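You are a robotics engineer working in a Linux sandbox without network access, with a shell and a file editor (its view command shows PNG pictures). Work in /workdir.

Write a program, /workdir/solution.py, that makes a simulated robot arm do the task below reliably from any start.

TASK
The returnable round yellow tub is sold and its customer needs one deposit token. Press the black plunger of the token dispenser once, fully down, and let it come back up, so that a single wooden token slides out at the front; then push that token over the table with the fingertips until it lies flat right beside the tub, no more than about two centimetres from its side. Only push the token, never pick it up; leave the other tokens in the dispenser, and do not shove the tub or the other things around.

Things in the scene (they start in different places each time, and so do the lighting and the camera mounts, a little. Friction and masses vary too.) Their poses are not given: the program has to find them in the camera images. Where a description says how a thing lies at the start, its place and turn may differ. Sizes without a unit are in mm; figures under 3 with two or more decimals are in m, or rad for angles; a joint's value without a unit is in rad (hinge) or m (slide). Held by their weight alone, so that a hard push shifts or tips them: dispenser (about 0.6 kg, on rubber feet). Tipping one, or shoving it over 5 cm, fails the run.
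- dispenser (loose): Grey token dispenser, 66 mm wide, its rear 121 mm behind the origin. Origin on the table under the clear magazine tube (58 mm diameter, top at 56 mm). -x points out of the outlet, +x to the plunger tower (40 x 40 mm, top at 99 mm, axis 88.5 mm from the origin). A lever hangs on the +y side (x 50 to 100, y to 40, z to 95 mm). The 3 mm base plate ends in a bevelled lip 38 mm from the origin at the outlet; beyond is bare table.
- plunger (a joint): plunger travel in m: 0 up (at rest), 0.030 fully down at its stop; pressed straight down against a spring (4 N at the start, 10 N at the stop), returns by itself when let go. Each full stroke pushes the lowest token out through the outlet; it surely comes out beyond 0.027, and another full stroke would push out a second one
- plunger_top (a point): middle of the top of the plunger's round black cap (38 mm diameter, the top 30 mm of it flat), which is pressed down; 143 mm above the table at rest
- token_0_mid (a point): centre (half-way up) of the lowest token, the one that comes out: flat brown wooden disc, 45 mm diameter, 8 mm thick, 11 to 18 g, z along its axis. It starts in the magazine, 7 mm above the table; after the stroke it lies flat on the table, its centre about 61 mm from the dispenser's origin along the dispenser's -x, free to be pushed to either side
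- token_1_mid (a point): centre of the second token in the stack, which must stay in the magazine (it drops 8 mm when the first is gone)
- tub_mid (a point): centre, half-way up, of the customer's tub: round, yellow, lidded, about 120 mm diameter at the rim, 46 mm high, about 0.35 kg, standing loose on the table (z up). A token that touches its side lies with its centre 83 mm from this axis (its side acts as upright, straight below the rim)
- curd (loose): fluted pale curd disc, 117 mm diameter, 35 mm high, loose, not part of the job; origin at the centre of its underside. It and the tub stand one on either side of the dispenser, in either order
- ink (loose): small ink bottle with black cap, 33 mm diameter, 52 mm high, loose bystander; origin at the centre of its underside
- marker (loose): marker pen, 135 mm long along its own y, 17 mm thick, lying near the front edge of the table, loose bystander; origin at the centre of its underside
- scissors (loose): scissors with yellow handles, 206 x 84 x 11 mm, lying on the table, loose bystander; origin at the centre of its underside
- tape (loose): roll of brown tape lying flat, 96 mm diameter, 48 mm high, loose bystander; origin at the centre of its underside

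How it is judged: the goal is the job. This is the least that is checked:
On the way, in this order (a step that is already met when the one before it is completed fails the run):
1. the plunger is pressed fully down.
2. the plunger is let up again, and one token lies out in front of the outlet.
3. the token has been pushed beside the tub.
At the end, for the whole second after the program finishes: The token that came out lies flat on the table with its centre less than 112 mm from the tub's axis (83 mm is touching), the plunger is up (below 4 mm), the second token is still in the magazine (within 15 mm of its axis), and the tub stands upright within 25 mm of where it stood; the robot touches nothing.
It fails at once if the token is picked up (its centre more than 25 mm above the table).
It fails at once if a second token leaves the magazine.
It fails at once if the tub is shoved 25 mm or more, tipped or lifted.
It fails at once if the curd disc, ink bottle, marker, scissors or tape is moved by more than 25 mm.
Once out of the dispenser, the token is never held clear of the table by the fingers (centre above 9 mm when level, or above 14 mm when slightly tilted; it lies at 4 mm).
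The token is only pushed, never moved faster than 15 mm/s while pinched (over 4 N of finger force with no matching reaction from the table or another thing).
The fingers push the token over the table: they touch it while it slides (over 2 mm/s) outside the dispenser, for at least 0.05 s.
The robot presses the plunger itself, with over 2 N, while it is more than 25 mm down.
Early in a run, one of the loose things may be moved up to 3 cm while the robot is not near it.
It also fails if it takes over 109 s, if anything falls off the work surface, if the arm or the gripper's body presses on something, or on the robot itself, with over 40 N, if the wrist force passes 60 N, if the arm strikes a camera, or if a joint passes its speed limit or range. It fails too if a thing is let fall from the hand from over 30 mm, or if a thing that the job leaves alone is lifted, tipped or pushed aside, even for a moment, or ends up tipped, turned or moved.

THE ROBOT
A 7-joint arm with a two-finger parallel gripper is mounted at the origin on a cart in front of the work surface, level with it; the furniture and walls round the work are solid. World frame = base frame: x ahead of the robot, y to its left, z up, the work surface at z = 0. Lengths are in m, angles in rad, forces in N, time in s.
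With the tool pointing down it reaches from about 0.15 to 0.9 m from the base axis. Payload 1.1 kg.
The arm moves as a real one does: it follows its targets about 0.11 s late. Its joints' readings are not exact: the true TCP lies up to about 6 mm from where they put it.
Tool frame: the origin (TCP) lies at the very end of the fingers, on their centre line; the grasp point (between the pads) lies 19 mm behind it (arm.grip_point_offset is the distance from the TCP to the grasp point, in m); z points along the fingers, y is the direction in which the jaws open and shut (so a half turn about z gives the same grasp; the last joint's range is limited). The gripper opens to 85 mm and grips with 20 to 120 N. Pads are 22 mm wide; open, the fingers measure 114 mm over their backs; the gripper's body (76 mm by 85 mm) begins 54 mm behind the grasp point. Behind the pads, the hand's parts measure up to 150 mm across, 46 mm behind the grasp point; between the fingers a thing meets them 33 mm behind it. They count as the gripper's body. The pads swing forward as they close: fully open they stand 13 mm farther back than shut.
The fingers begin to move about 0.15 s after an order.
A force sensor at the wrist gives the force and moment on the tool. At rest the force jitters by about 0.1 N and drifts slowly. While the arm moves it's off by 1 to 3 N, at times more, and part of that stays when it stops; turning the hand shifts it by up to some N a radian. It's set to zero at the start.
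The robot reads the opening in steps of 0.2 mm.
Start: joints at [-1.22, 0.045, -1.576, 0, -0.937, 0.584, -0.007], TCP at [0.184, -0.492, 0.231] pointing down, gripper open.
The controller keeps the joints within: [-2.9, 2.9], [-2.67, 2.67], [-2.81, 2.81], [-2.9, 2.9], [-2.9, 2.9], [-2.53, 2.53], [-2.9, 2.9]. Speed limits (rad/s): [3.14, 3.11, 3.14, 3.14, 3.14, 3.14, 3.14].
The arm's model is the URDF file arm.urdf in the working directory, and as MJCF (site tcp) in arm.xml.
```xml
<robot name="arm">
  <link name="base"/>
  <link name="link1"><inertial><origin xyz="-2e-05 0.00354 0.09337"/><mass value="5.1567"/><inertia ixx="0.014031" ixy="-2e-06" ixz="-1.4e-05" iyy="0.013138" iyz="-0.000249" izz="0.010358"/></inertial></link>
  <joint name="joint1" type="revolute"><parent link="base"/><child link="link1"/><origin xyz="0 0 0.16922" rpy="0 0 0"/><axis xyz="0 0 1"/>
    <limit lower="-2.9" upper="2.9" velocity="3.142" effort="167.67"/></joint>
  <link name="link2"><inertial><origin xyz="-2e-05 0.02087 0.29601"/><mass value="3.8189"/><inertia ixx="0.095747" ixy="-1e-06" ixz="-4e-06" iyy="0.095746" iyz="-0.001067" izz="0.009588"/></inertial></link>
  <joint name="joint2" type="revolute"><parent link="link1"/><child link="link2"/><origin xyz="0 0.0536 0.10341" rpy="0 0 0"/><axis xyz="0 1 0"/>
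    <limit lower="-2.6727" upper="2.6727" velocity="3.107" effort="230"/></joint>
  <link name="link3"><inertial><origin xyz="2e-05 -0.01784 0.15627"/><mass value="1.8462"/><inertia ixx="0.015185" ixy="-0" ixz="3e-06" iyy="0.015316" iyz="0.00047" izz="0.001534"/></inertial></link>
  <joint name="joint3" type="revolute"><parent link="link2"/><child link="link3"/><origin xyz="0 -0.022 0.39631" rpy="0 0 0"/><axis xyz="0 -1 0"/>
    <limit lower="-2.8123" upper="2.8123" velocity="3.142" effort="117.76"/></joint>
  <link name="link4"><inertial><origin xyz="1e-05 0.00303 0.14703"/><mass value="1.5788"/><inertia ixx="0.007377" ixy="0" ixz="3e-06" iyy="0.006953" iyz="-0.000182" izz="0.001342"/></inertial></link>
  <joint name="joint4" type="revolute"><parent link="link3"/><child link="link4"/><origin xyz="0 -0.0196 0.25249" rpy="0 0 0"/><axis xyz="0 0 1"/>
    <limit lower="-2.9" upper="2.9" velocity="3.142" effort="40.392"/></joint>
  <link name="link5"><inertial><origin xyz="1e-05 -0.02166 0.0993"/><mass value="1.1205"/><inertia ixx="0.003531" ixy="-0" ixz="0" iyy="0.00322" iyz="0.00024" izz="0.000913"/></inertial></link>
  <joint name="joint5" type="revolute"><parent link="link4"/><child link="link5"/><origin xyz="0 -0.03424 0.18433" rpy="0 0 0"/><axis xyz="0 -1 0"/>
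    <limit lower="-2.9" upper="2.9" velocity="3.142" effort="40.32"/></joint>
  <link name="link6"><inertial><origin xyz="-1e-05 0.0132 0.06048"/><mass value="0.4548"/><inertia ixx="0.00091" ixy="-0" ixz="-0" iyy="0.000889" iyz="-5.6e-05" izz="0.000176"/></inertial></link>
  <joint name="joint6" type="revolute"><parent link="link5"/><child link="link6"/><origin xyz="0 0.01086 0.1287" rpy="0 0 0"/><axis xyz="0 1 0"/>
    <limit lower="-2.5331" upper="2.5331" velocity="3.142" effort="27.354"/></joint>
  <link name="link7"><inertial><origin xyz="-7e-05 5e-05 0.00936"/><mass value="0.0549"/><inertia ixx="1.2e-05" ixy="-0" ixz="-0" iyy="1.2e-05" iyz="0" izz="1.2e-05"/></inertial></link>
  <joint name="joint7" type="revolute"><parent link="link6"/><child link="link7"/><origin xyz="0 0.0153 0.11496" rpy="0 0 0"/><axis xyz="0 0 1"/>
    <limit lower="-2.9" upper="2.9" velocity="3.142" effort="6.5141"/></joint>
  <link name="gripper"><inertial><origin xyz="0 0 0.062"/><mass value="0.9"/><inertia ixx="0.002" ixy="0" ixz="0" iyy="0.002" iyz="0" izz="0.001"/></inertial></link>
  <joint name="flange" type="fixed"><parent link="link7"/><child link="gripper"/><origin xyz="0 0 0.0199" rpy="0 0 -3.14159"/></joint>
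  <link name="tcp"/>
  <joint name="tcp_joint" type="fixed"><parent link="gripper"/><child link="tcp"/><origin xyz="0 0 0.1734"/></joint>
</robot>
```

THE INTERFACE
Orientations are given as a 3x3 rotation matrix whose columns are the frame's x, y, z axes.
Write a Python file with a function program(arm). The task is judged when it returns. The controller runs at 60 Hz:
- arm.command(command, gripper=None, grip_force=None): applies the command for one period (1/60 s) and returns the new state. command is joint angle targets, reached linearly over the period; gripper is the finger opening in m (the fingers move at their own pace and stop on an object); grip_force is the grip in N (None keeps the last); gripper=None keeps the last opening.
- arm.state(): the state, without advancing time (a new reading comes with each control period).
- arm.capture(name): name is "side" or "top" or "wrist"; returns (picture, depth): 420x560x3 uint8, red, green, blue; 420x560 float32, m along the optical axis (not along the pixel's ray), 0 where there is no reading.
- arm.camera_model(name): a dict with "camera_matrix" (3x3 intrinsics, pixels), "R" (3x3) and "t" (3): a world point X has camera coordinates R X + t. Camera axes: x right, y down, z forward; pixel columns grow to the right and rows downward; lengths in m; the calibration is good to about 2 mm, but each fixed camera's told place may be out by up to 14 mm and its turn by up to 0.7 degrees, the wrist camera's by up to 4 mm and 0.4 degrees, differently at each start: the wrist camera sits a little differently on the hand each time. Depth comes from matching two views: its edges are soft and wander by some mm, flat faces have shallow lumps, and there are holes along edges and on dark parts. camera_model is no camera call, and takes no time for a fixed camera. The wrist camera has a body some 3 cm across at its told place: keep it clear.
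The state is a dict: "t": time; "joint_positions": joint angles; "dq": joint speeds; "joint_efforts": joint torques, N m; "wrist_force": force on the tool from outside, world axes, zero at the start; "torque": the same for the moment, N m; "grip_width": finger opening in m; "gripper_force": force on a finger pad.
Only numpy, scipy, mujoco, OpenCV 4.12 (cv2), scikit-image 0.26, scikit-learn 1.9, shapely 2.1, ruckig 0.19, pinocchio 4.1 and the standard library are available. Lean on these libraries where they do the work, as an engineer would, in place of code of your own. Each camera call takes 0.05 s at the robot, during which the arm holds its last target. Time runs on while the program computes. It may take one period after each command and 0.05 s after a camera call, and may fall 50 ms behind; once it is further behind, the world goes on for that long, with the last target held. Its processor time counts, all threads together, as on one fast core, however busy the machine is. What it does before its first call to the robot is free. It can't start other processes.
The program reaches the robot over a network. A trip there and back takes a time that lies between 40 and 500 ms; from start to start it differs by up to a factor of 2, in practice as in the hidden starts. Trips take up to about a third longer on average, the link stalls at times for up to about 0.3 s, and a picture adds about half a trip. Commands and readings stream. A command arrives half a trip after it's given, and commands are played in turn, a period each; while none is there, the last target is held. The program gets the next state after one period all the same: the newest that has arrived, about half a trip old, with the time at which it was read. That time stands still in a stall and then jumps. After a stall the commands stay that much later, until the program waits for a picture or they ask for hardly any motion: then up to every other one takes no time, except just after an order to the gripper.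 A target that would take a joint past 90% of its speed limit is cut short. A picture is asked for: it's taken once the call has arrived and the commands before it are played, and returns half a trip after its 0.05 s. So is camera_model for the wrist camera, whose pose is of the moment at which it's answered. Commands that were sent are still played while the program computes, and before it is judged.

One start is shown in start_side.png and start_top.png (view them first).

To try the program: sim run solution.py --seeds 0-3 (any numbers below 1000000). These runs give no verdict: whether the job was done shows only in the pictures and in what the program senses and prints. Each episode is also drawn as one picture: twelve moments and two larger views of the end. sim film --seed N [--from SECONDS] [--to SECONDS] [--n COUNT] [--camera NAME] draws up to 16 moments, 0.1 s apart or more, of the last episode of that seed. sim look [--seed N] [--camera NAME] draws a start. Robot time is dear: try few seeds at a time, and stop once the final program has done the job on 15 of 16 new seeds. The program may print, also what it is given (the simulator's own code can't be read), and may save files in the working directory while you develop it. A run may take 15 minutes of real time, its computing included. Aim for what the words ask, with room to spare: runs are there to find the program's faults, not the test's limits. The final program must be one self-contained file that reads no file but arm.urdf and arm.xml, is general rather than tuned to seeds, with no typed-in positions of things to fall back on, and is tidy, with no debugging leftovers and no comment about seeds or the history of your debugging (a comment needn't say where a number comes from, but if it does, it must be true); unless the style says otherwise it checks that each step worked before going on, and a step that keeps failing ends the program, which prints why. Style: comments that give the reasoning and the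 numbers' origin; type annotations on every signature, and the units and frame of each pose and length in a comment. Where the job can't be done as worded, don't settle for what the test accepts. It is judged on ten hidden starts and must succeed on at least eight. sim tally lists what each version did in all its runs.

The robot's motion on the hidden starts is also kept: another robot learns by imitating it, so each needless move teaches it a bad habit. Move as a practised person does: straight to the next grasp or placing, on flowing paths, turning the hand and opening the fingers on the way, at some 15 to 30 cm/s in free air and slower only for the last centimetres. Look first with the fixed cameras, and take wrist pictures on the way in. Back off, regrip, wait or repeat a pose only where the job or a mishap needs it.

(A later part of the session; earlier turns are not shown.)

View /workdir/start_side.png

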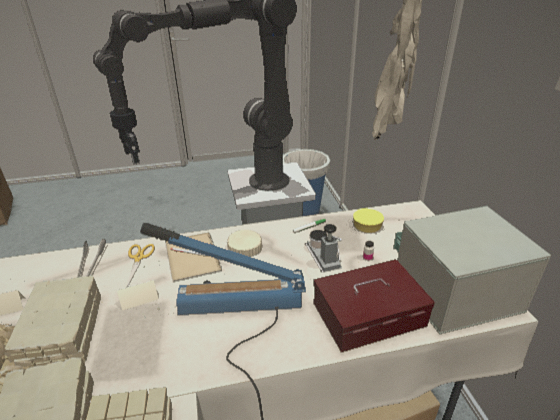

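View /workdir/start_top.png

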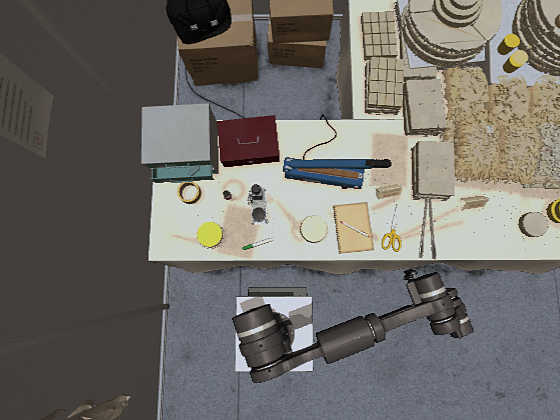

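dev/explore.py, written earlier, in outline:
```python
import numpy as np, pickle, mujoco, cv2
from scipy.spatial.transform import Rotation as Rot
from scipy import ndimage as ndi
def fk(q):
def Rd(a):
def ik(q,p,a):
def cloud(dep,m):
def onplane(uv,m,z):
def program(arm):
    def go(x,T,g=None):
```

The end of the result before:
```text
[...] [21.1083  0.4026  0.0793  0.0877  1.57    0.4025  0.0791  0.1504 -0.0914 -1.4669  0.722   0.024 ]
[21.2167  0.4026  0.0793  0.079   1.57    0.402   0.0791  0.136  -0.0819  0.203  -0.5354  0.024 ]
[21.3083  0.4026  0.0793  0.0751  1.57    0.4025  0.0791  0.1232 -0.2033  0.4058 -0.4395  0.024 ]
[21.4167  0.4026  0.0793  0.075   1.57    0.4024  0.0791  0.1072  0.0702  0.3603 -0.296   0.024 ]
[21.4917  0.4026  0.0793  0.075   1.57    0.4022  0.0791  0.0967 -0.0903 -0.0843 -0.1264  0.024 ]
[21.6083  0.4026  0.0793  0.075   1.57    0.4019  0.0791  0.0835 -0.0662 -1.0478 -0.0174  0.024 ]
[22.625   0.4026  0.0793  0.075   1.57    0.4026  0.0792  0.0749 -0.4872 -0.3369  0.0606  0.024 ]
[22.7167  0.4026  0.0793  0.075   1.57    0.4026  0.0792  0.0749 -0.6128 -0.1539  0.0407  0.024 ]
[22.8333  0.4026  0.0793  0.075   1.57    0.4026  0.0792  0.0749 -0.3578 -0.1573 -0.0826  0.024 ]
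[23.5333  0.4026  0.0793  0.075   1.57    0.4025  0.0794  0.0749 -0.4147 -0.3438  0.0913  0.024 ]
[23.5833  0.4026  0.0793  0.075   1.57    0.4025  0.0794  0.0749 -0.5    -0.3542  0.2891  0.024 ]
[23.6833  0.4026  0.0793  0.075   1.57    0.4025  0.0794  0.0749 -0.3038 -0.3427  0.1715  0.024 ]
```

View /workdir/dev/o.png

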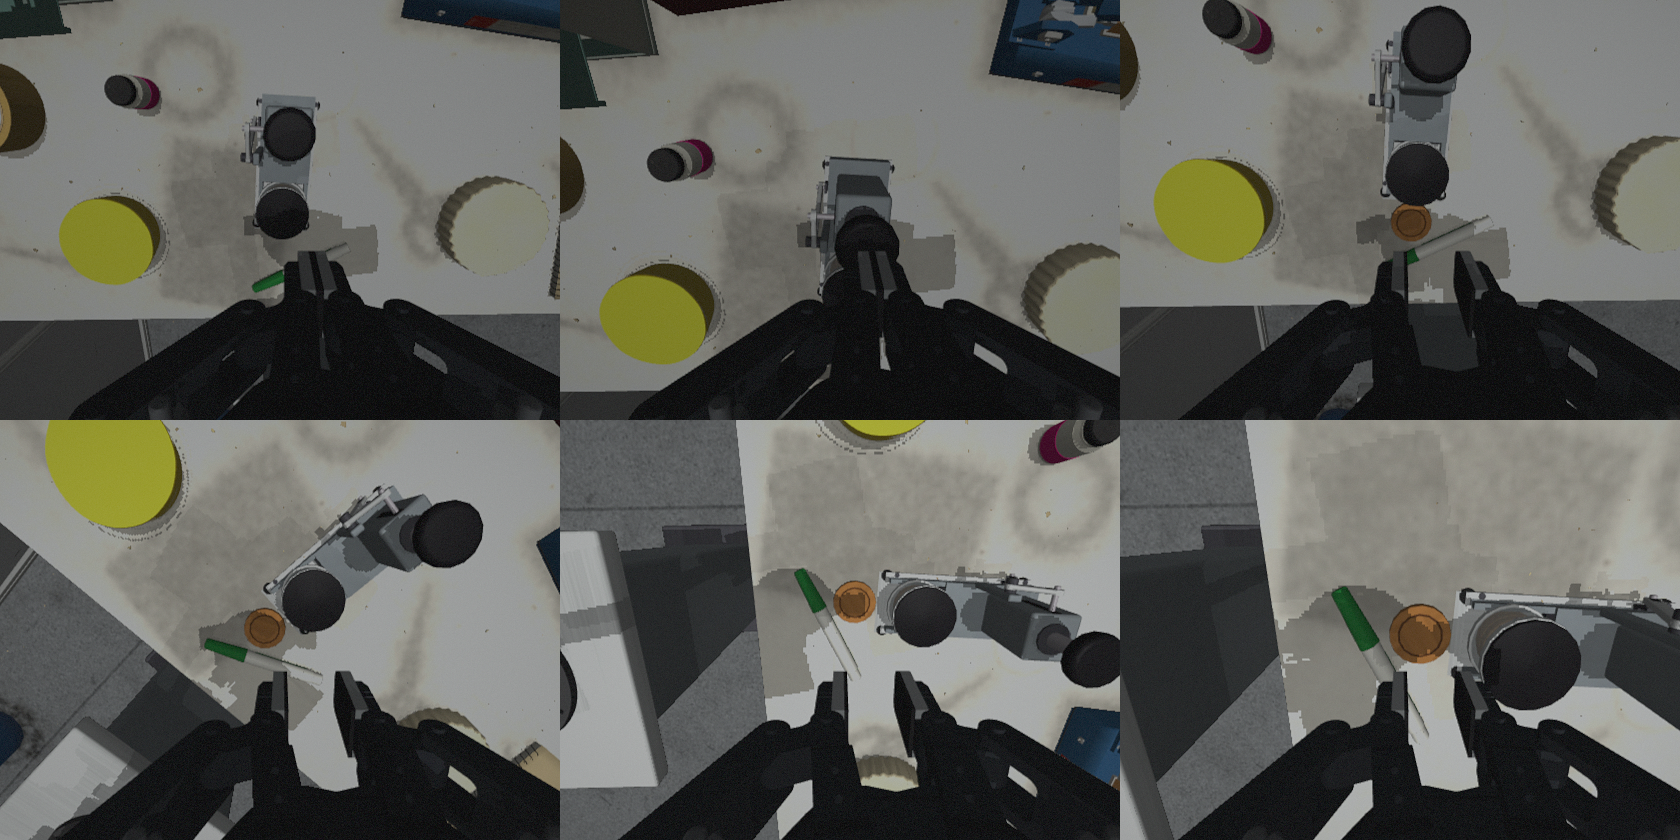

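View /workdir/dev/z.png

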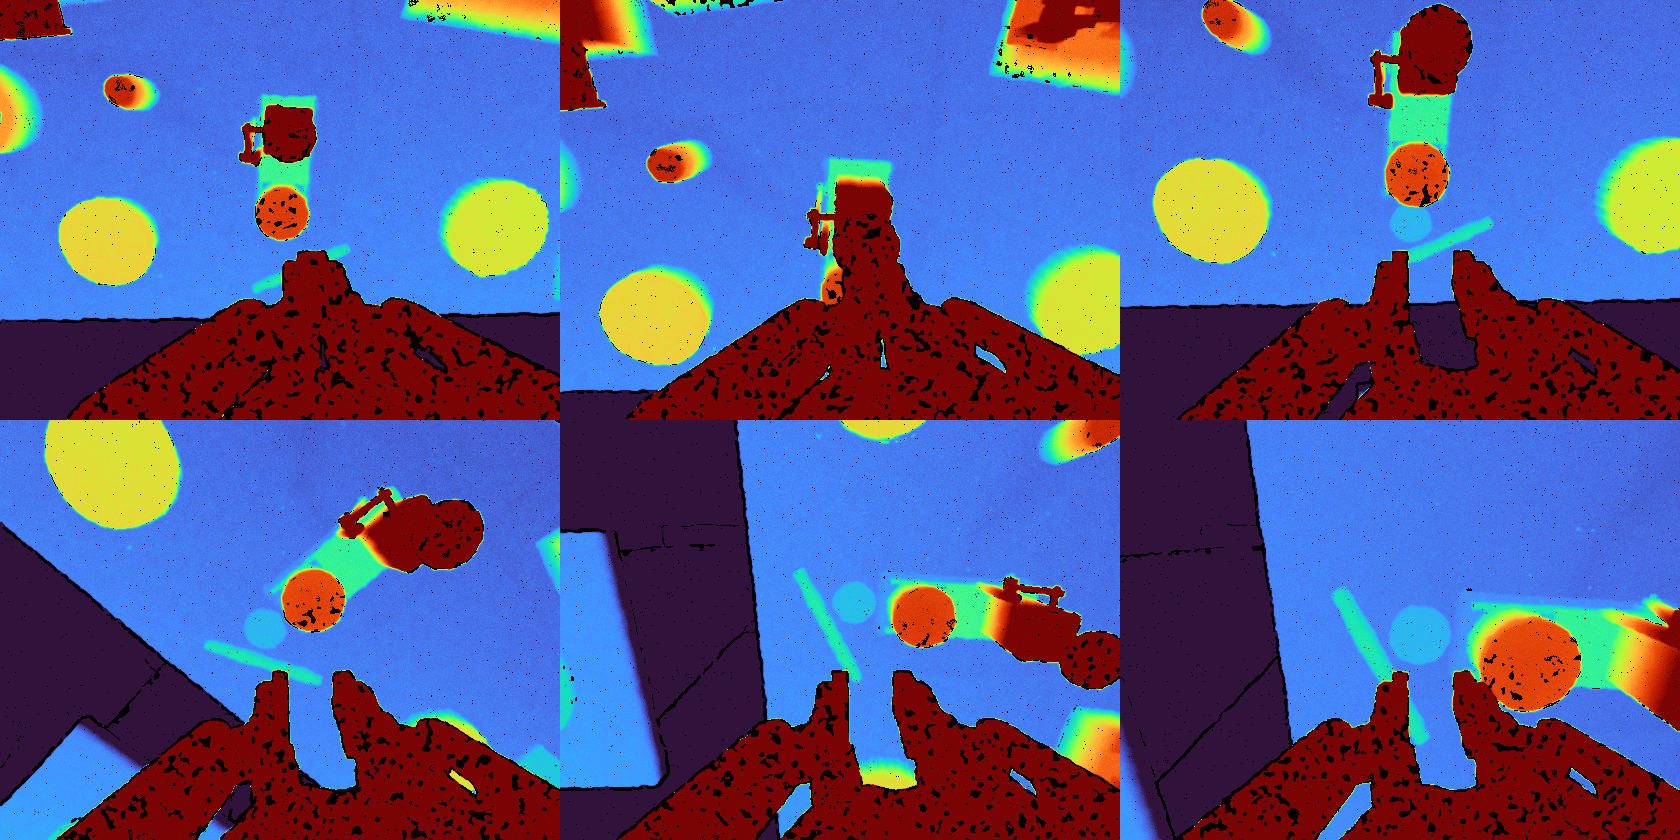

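```bash
cd /workdir/dev; python3 -c "import matplotlib" ; cat > c.py <<'E'
import pickle,glob,numpy as np,cv2
from explore import *
L,pics=pickle.load(open(glob.glob('e*.pkl')[0],'rb'))
np.set_printoptions(precision=1,suppress=True,linewidth=220)
def sc(a,b,c,rng,s,cr):
    im=np.zeros((int((rng[3]-rng[2])*s),int((rng[1]-rng[0])*s),3),'uint8')
    for g in range(-200,200,10):
        cv2.line(im,(int((g-rng[0])*s),0),(int((g-rng[0])*s),2000),(60,60,60) if g else (200,200,200));cv2.line(im,(0,int((g-rng[2])*s)),(2000,int((g-rng[2])*s)),(60,60,60) if g else (200,200,200))
    col=cv2.applyColorMap(np.clip((c-cr[0])/(cr[1]-cr[0])*255,0,255).astype('uint8'),cv2.COLORMAP_TURBO)[:,0]
    for i in np.argsort(c):cv2.circle(im,(int((a[i]-rng[0])*s),int((b[i]-rng[2])*s)),1,col[i].tolist(),-1)
    return im
out=[]
for k in['l1','l2a']:
    im,dep,m,st=pics[k];p,R=fk(st['joint_positions']);P=((cloud(dep,m)-p)@R)[(dep>0)&(dep<.175)]*1000
    P=P[P[:,2]<10]
    out.append(np.hstack([sc(P[:,1],P[:,2],P[:,0],(-80,80,-90,10),5,(-15,25)),sc(P[:,0],P[:,2],P[:,1],(-40,40,-90,10),5,(-40,40))]))
    for z in range(0,-80,-5):
        s=P[(P[:,2]<z+2.5)&(P[:,2]>z-2.5)]
        if len(s):print(k,z,np.percentile(s[:,1],[1,99]),np.percentile(s[:,0],[50,95]))
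cv2.imwrite('o.png',np.vstack(out))
out=[]
for k in['l2c','l3']:
    im,dep,m,st=pics[k];P=cloud(dep,m)[dep>0];P=(P-[.4635,.0765,.0015])*1000;P=P[(abs(P[:,0])<130)&(abs(P[:,1])<80)&(P[:,2]<65)]
    out.append(np.hstack([sc(P[:,0],P[:,1],P[:,2],(-120,40,-70,60),4,(-2,25)),sc(*(lambda P:(P[:,0],-P[:,2],P[:,1]))(P[(abs(P[:,1])<40)]),(-120,40,-100,30),4,(-40,40))]))
cv2.imwrite('z.png',np.vstack(out))
cv2.imwrite('w.png',np.hstack([cv2.resize(pics['l3'][0][140:320,230:480,::-1],None,fx=3.5,fy=3.5),cv2.resize(pics['l2b'][0][110:290,200:400,::-1],None,fx=3.5,fy=3.5)]))
E
python3 c.py
```

View /workdir/dev/o.png

View /workdir/dev/z.png

View /workdir/dev/w.png

```text
l1 0 [-31.   18.4] [-0.  5.]
l1 -5 [-26.9  68.7] [1.6 7.5]
l1 -10 [-31.2  65.8] [ 9.1 10.2]
l1 -15 [-79.4  65. ] [ 9.1 10.3]
l1 -20 [-36.8  54.9] [ 6.8 10.2]
l1 -25 [-36.3  56.3] [ 7.6 10.3]
l1 -30 [-55.8  43.7] [ 7.1 10.4]
l1 -35 [-54.1  57.6] [ 9.5 10.4]
l1 -40 [-33.3  47.2] [ 8.6 10.5]
l1 -45 [-41.3  65. ] [ 7.9 12. ]
l1 -50 [-36.4  49.8] [10.  12.4]
l1 -55 [-36.3  39.7] [10.8 12.6]
l1 -60 [-35.4  40.2] [ 6.5 11.6]
l1 -65 [-44.3  44.5] [10.4 12.1]
l1 -70 [-46.3  48. ] [11.  16.3]
l1 -75 [-47.4  50.1] [10.8 16.6]
l2a 0 [-58.8  91.3] [-11.    6.2]
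l2a -5 [-82.8  31.9] [0.2 8.1]
l2a -10 [-31.3  77.9] [ 5.8 10.1]
l2a -15 [-43.5  77.7] [ 6.4 10.2]
l2a -20 [-40.5  72.3] [ 6.5 10.4]
l2a -25 [-40.3  50.7] [ 6.5 10.3]
l2a -30 [-44.6  58.8] [ 6.5 10.4]
l2a -35 [-52.8  70.7] [ 8.5 10.6]
l2a -40 [-46.4  60.7] [ 6.3 10.3]
l2a -45 [-49.2  66.5] [ 6.9 12.1]
l2a -50 [-43.2  56.2] [10.5 12.7]
l2a -55 [-43.7  54.1] [10.9 12.6]
l2a -60 [-43.9  48.2] [ 3.7 11.6]
l2a -65 [-48.8  51.5] [ 9.6 12.2]
l2a -70 [-51.1  53.1] [10.9 16.3]
l2a -75 [-52.6  54.5] [10.9 16.7]
Traceback (most recent call last):
  File "<string>", line 1, in <module>
    import matplotlib
ModuleNotFoundError: No module named 'matplotlib'
```

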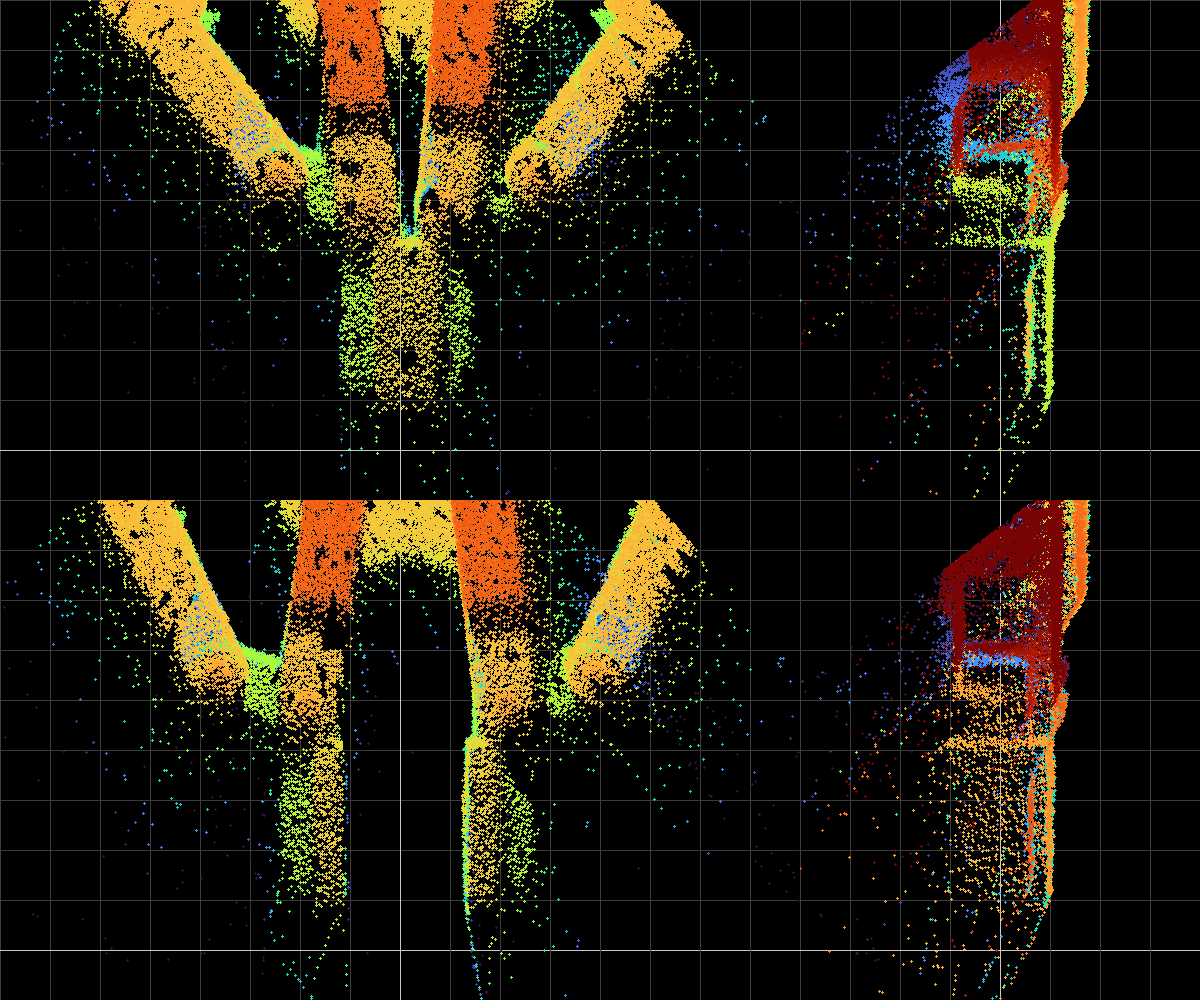

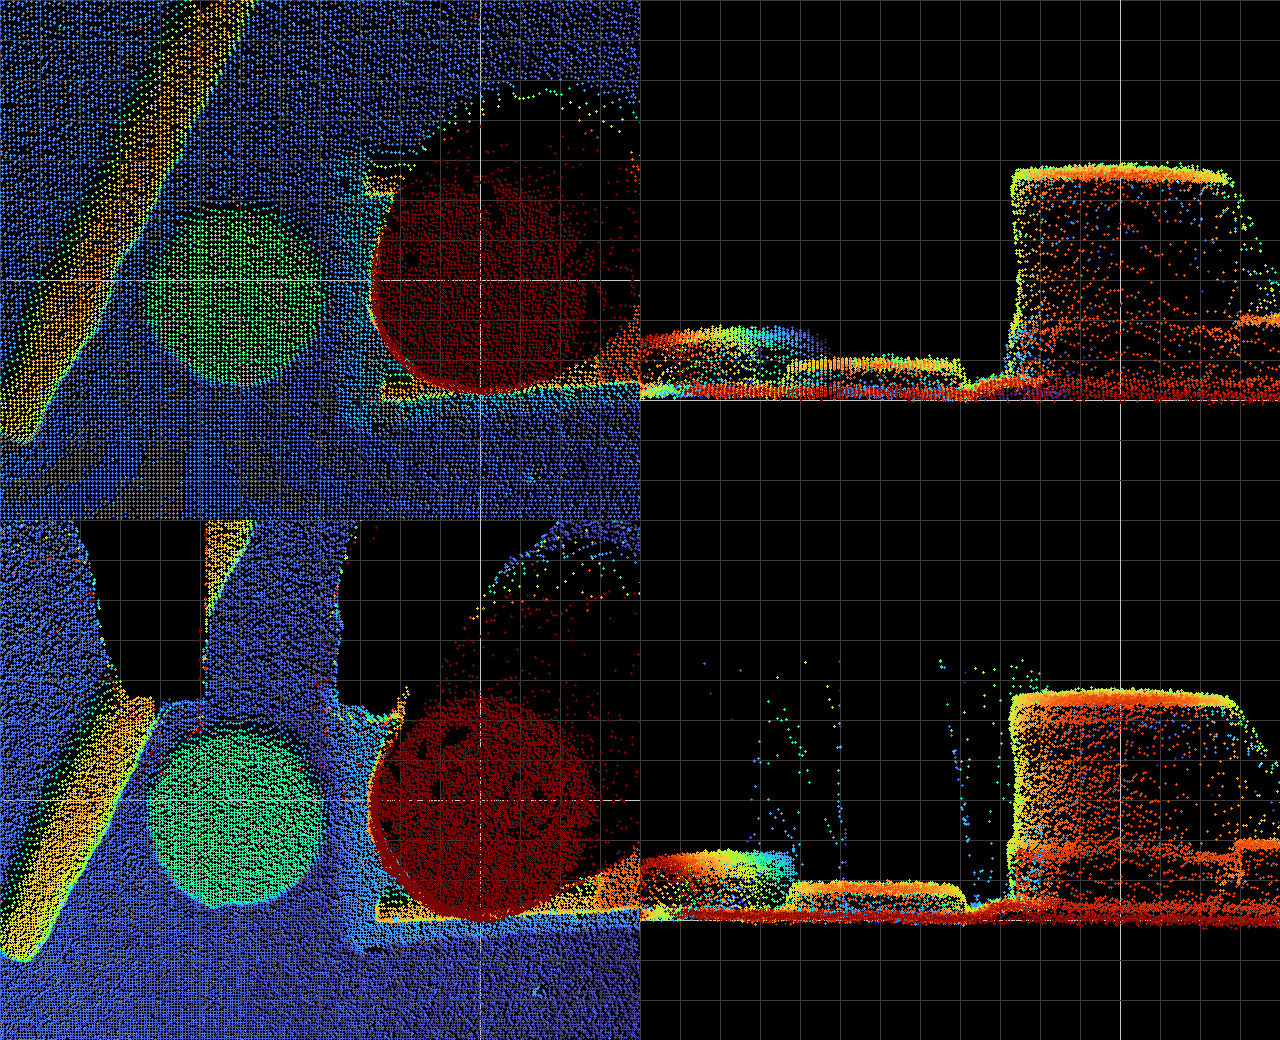

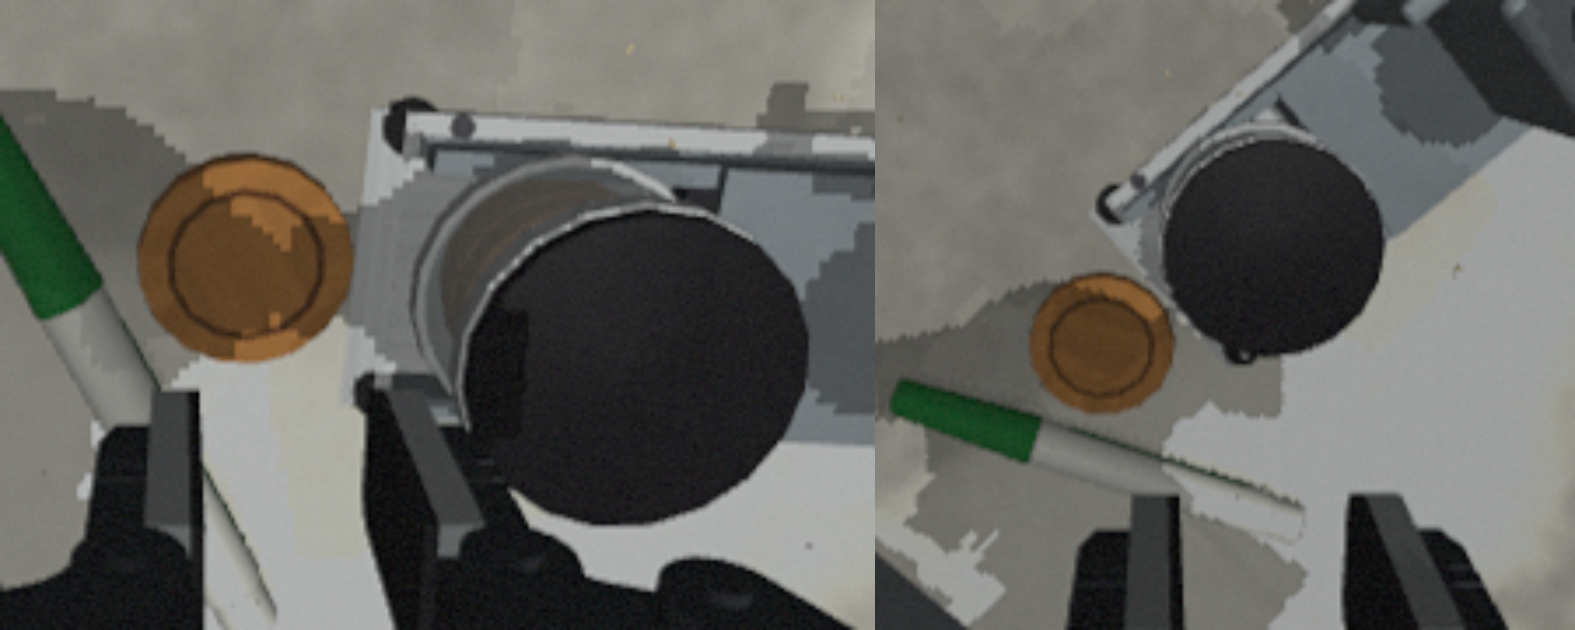

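```bash
cd /workdir/dev; cat > d.py <<'E'
import pickle,glob,numpy as np,cv2
from explore import *
L,pics=pickle.load(open(glob.glob('e*.pkl')[0],'rb'))
np.set_printoptions(precision=1,suppress=True,linewidth=220)
def circ(xy):
    A=np.c_[2*xy,np.ones(len(xy))];s=np.linalg.lstsq(A,(xy**2).sum(1),rcond=None)[0];return s[:2],np.sqrt(s[2]+s[:2]@s[:2])
for k in['l1','l1b','l2a','l2b','l2c','l3']:
    im,dep,m,st=pics[k];p,R=fk(st['joint_positions']);P=cloud(dep,m)
    T=P[(dep>0)&(abs(P[...,2])<.006)]
    for _ in range(3):
        c=np.linalg.lstsq(np.c_[T[:,:2]-p[:2],np.ones(len(T))],T[:,2],rcond=None)[0];r=T[:,2]-np.c_[T[:,:2]-p[:2],np.ones(len(T))]@c;T=T[abs(r)<2.5*r.std()]
    n=np.r_[-c[:2],1];Q=Rot.from_rotvec(np.cross(n,[0,0,1])).as_matrix()
    h=cv2.cvtColor(im,cv2.COLOR_RGB2HSV)
    print(k,'plane mrad',c*1000,r.std()*1000)
    for nm,mask,z in(('tok',(h[...,0]>5)&(h[...,0]<22)&(h[...,1]>90)&(P[...,2]<.014),.008),('tub',(h[...,0]>22)&(h[...,0]<38)&(h[...,1]>120)&(P[...,2]>.043),.046)):
        mask=cv2.morphologyEx(mask.astype('uint8'),cv2.MORPH_CLOSE,np.ones((5,5)))
        cs=cv2.findContours(mask,0,1)[0]
        if not cs:continue
        ct=max(cs,key=cv2.contourArea)[:,0]
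        if len(ct)<50:continue
        X=np.array([onplane(u,m,z+c[2]) for u in ct]);X=(X-p)@Q.T+p;cc,rr=circ(X[:,:2]);print('   ',nm,cc*1000,rr*1000,np.median(h[mask>0],0),np.median(((P[mask>0]-p)@Q.T+p)[:,2]-c[2])*1000)
    F=((P-p)@R)[dep>0]*1000;F=F[(F[:,2]>-32)&(F[:,2]<-14)&(abs(F[:,1])<35)&(abs(F[:,0]-8)<10)];x=np.percentile(F[:,0],75);F=F[abs(F[:,0]-x)<1.5]
    print('    face',np.median(F[:,0]),np.percentile(F[:,1],[5,95]).mean(),len(F))
E
python3 d.py
```

```text
l1 plane mrad [-12.4  -1.5   2.1] 0.7752430039032646
    tok [572.  383.6] 42.57624505395581 [ 20. 122.  43.] 7.192891862422406
    face 9.844505389259327 1.2819282167631711 558
l1b plane mrad [-11.9  -1.5   1.8] 0.7255971888073649
    tok [570.  372.4] 33.93094687646727 [ 21.  124.5  41. ] 7.137656624846738
    face 9.907082742049761 1.2038603844829194 552
l2a plane mrad [-13.5  -2.    1.9] 0.7413662103356301
    tok [401.6  81.2] 20.98695877249413 [ 16. 148.  68.] 6.991675308432472
    face 9.917482487149272 1.4316981840747633 577
l2b plane mrad [-12.2  -4.4   1.8] 0.7677726491717763
    tok [403.7  81.1] 21.67306866528984 [ 15. 154.  88.] 7.0957432403799325
    face 9.946110686815917 1.3742863584961587 595
l2c plane mrad [-7.4 -5.2  3.1] 0.8008658136387614
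    tok [403.9  82.8] 21.47941140660119 [ 15. 156. 102.] 7.24141883036279
    face 10.00778246025191 1.5071630332457566 599
l3 plane mrad [-12.   -6.    2.4] 0.7017113788893609
    tok [403.3  83.1] 21.739906835721186 [ 15. 154.  96.] 6.969222098460806
    face 9.998398120676402 1.542465572336809 616
```

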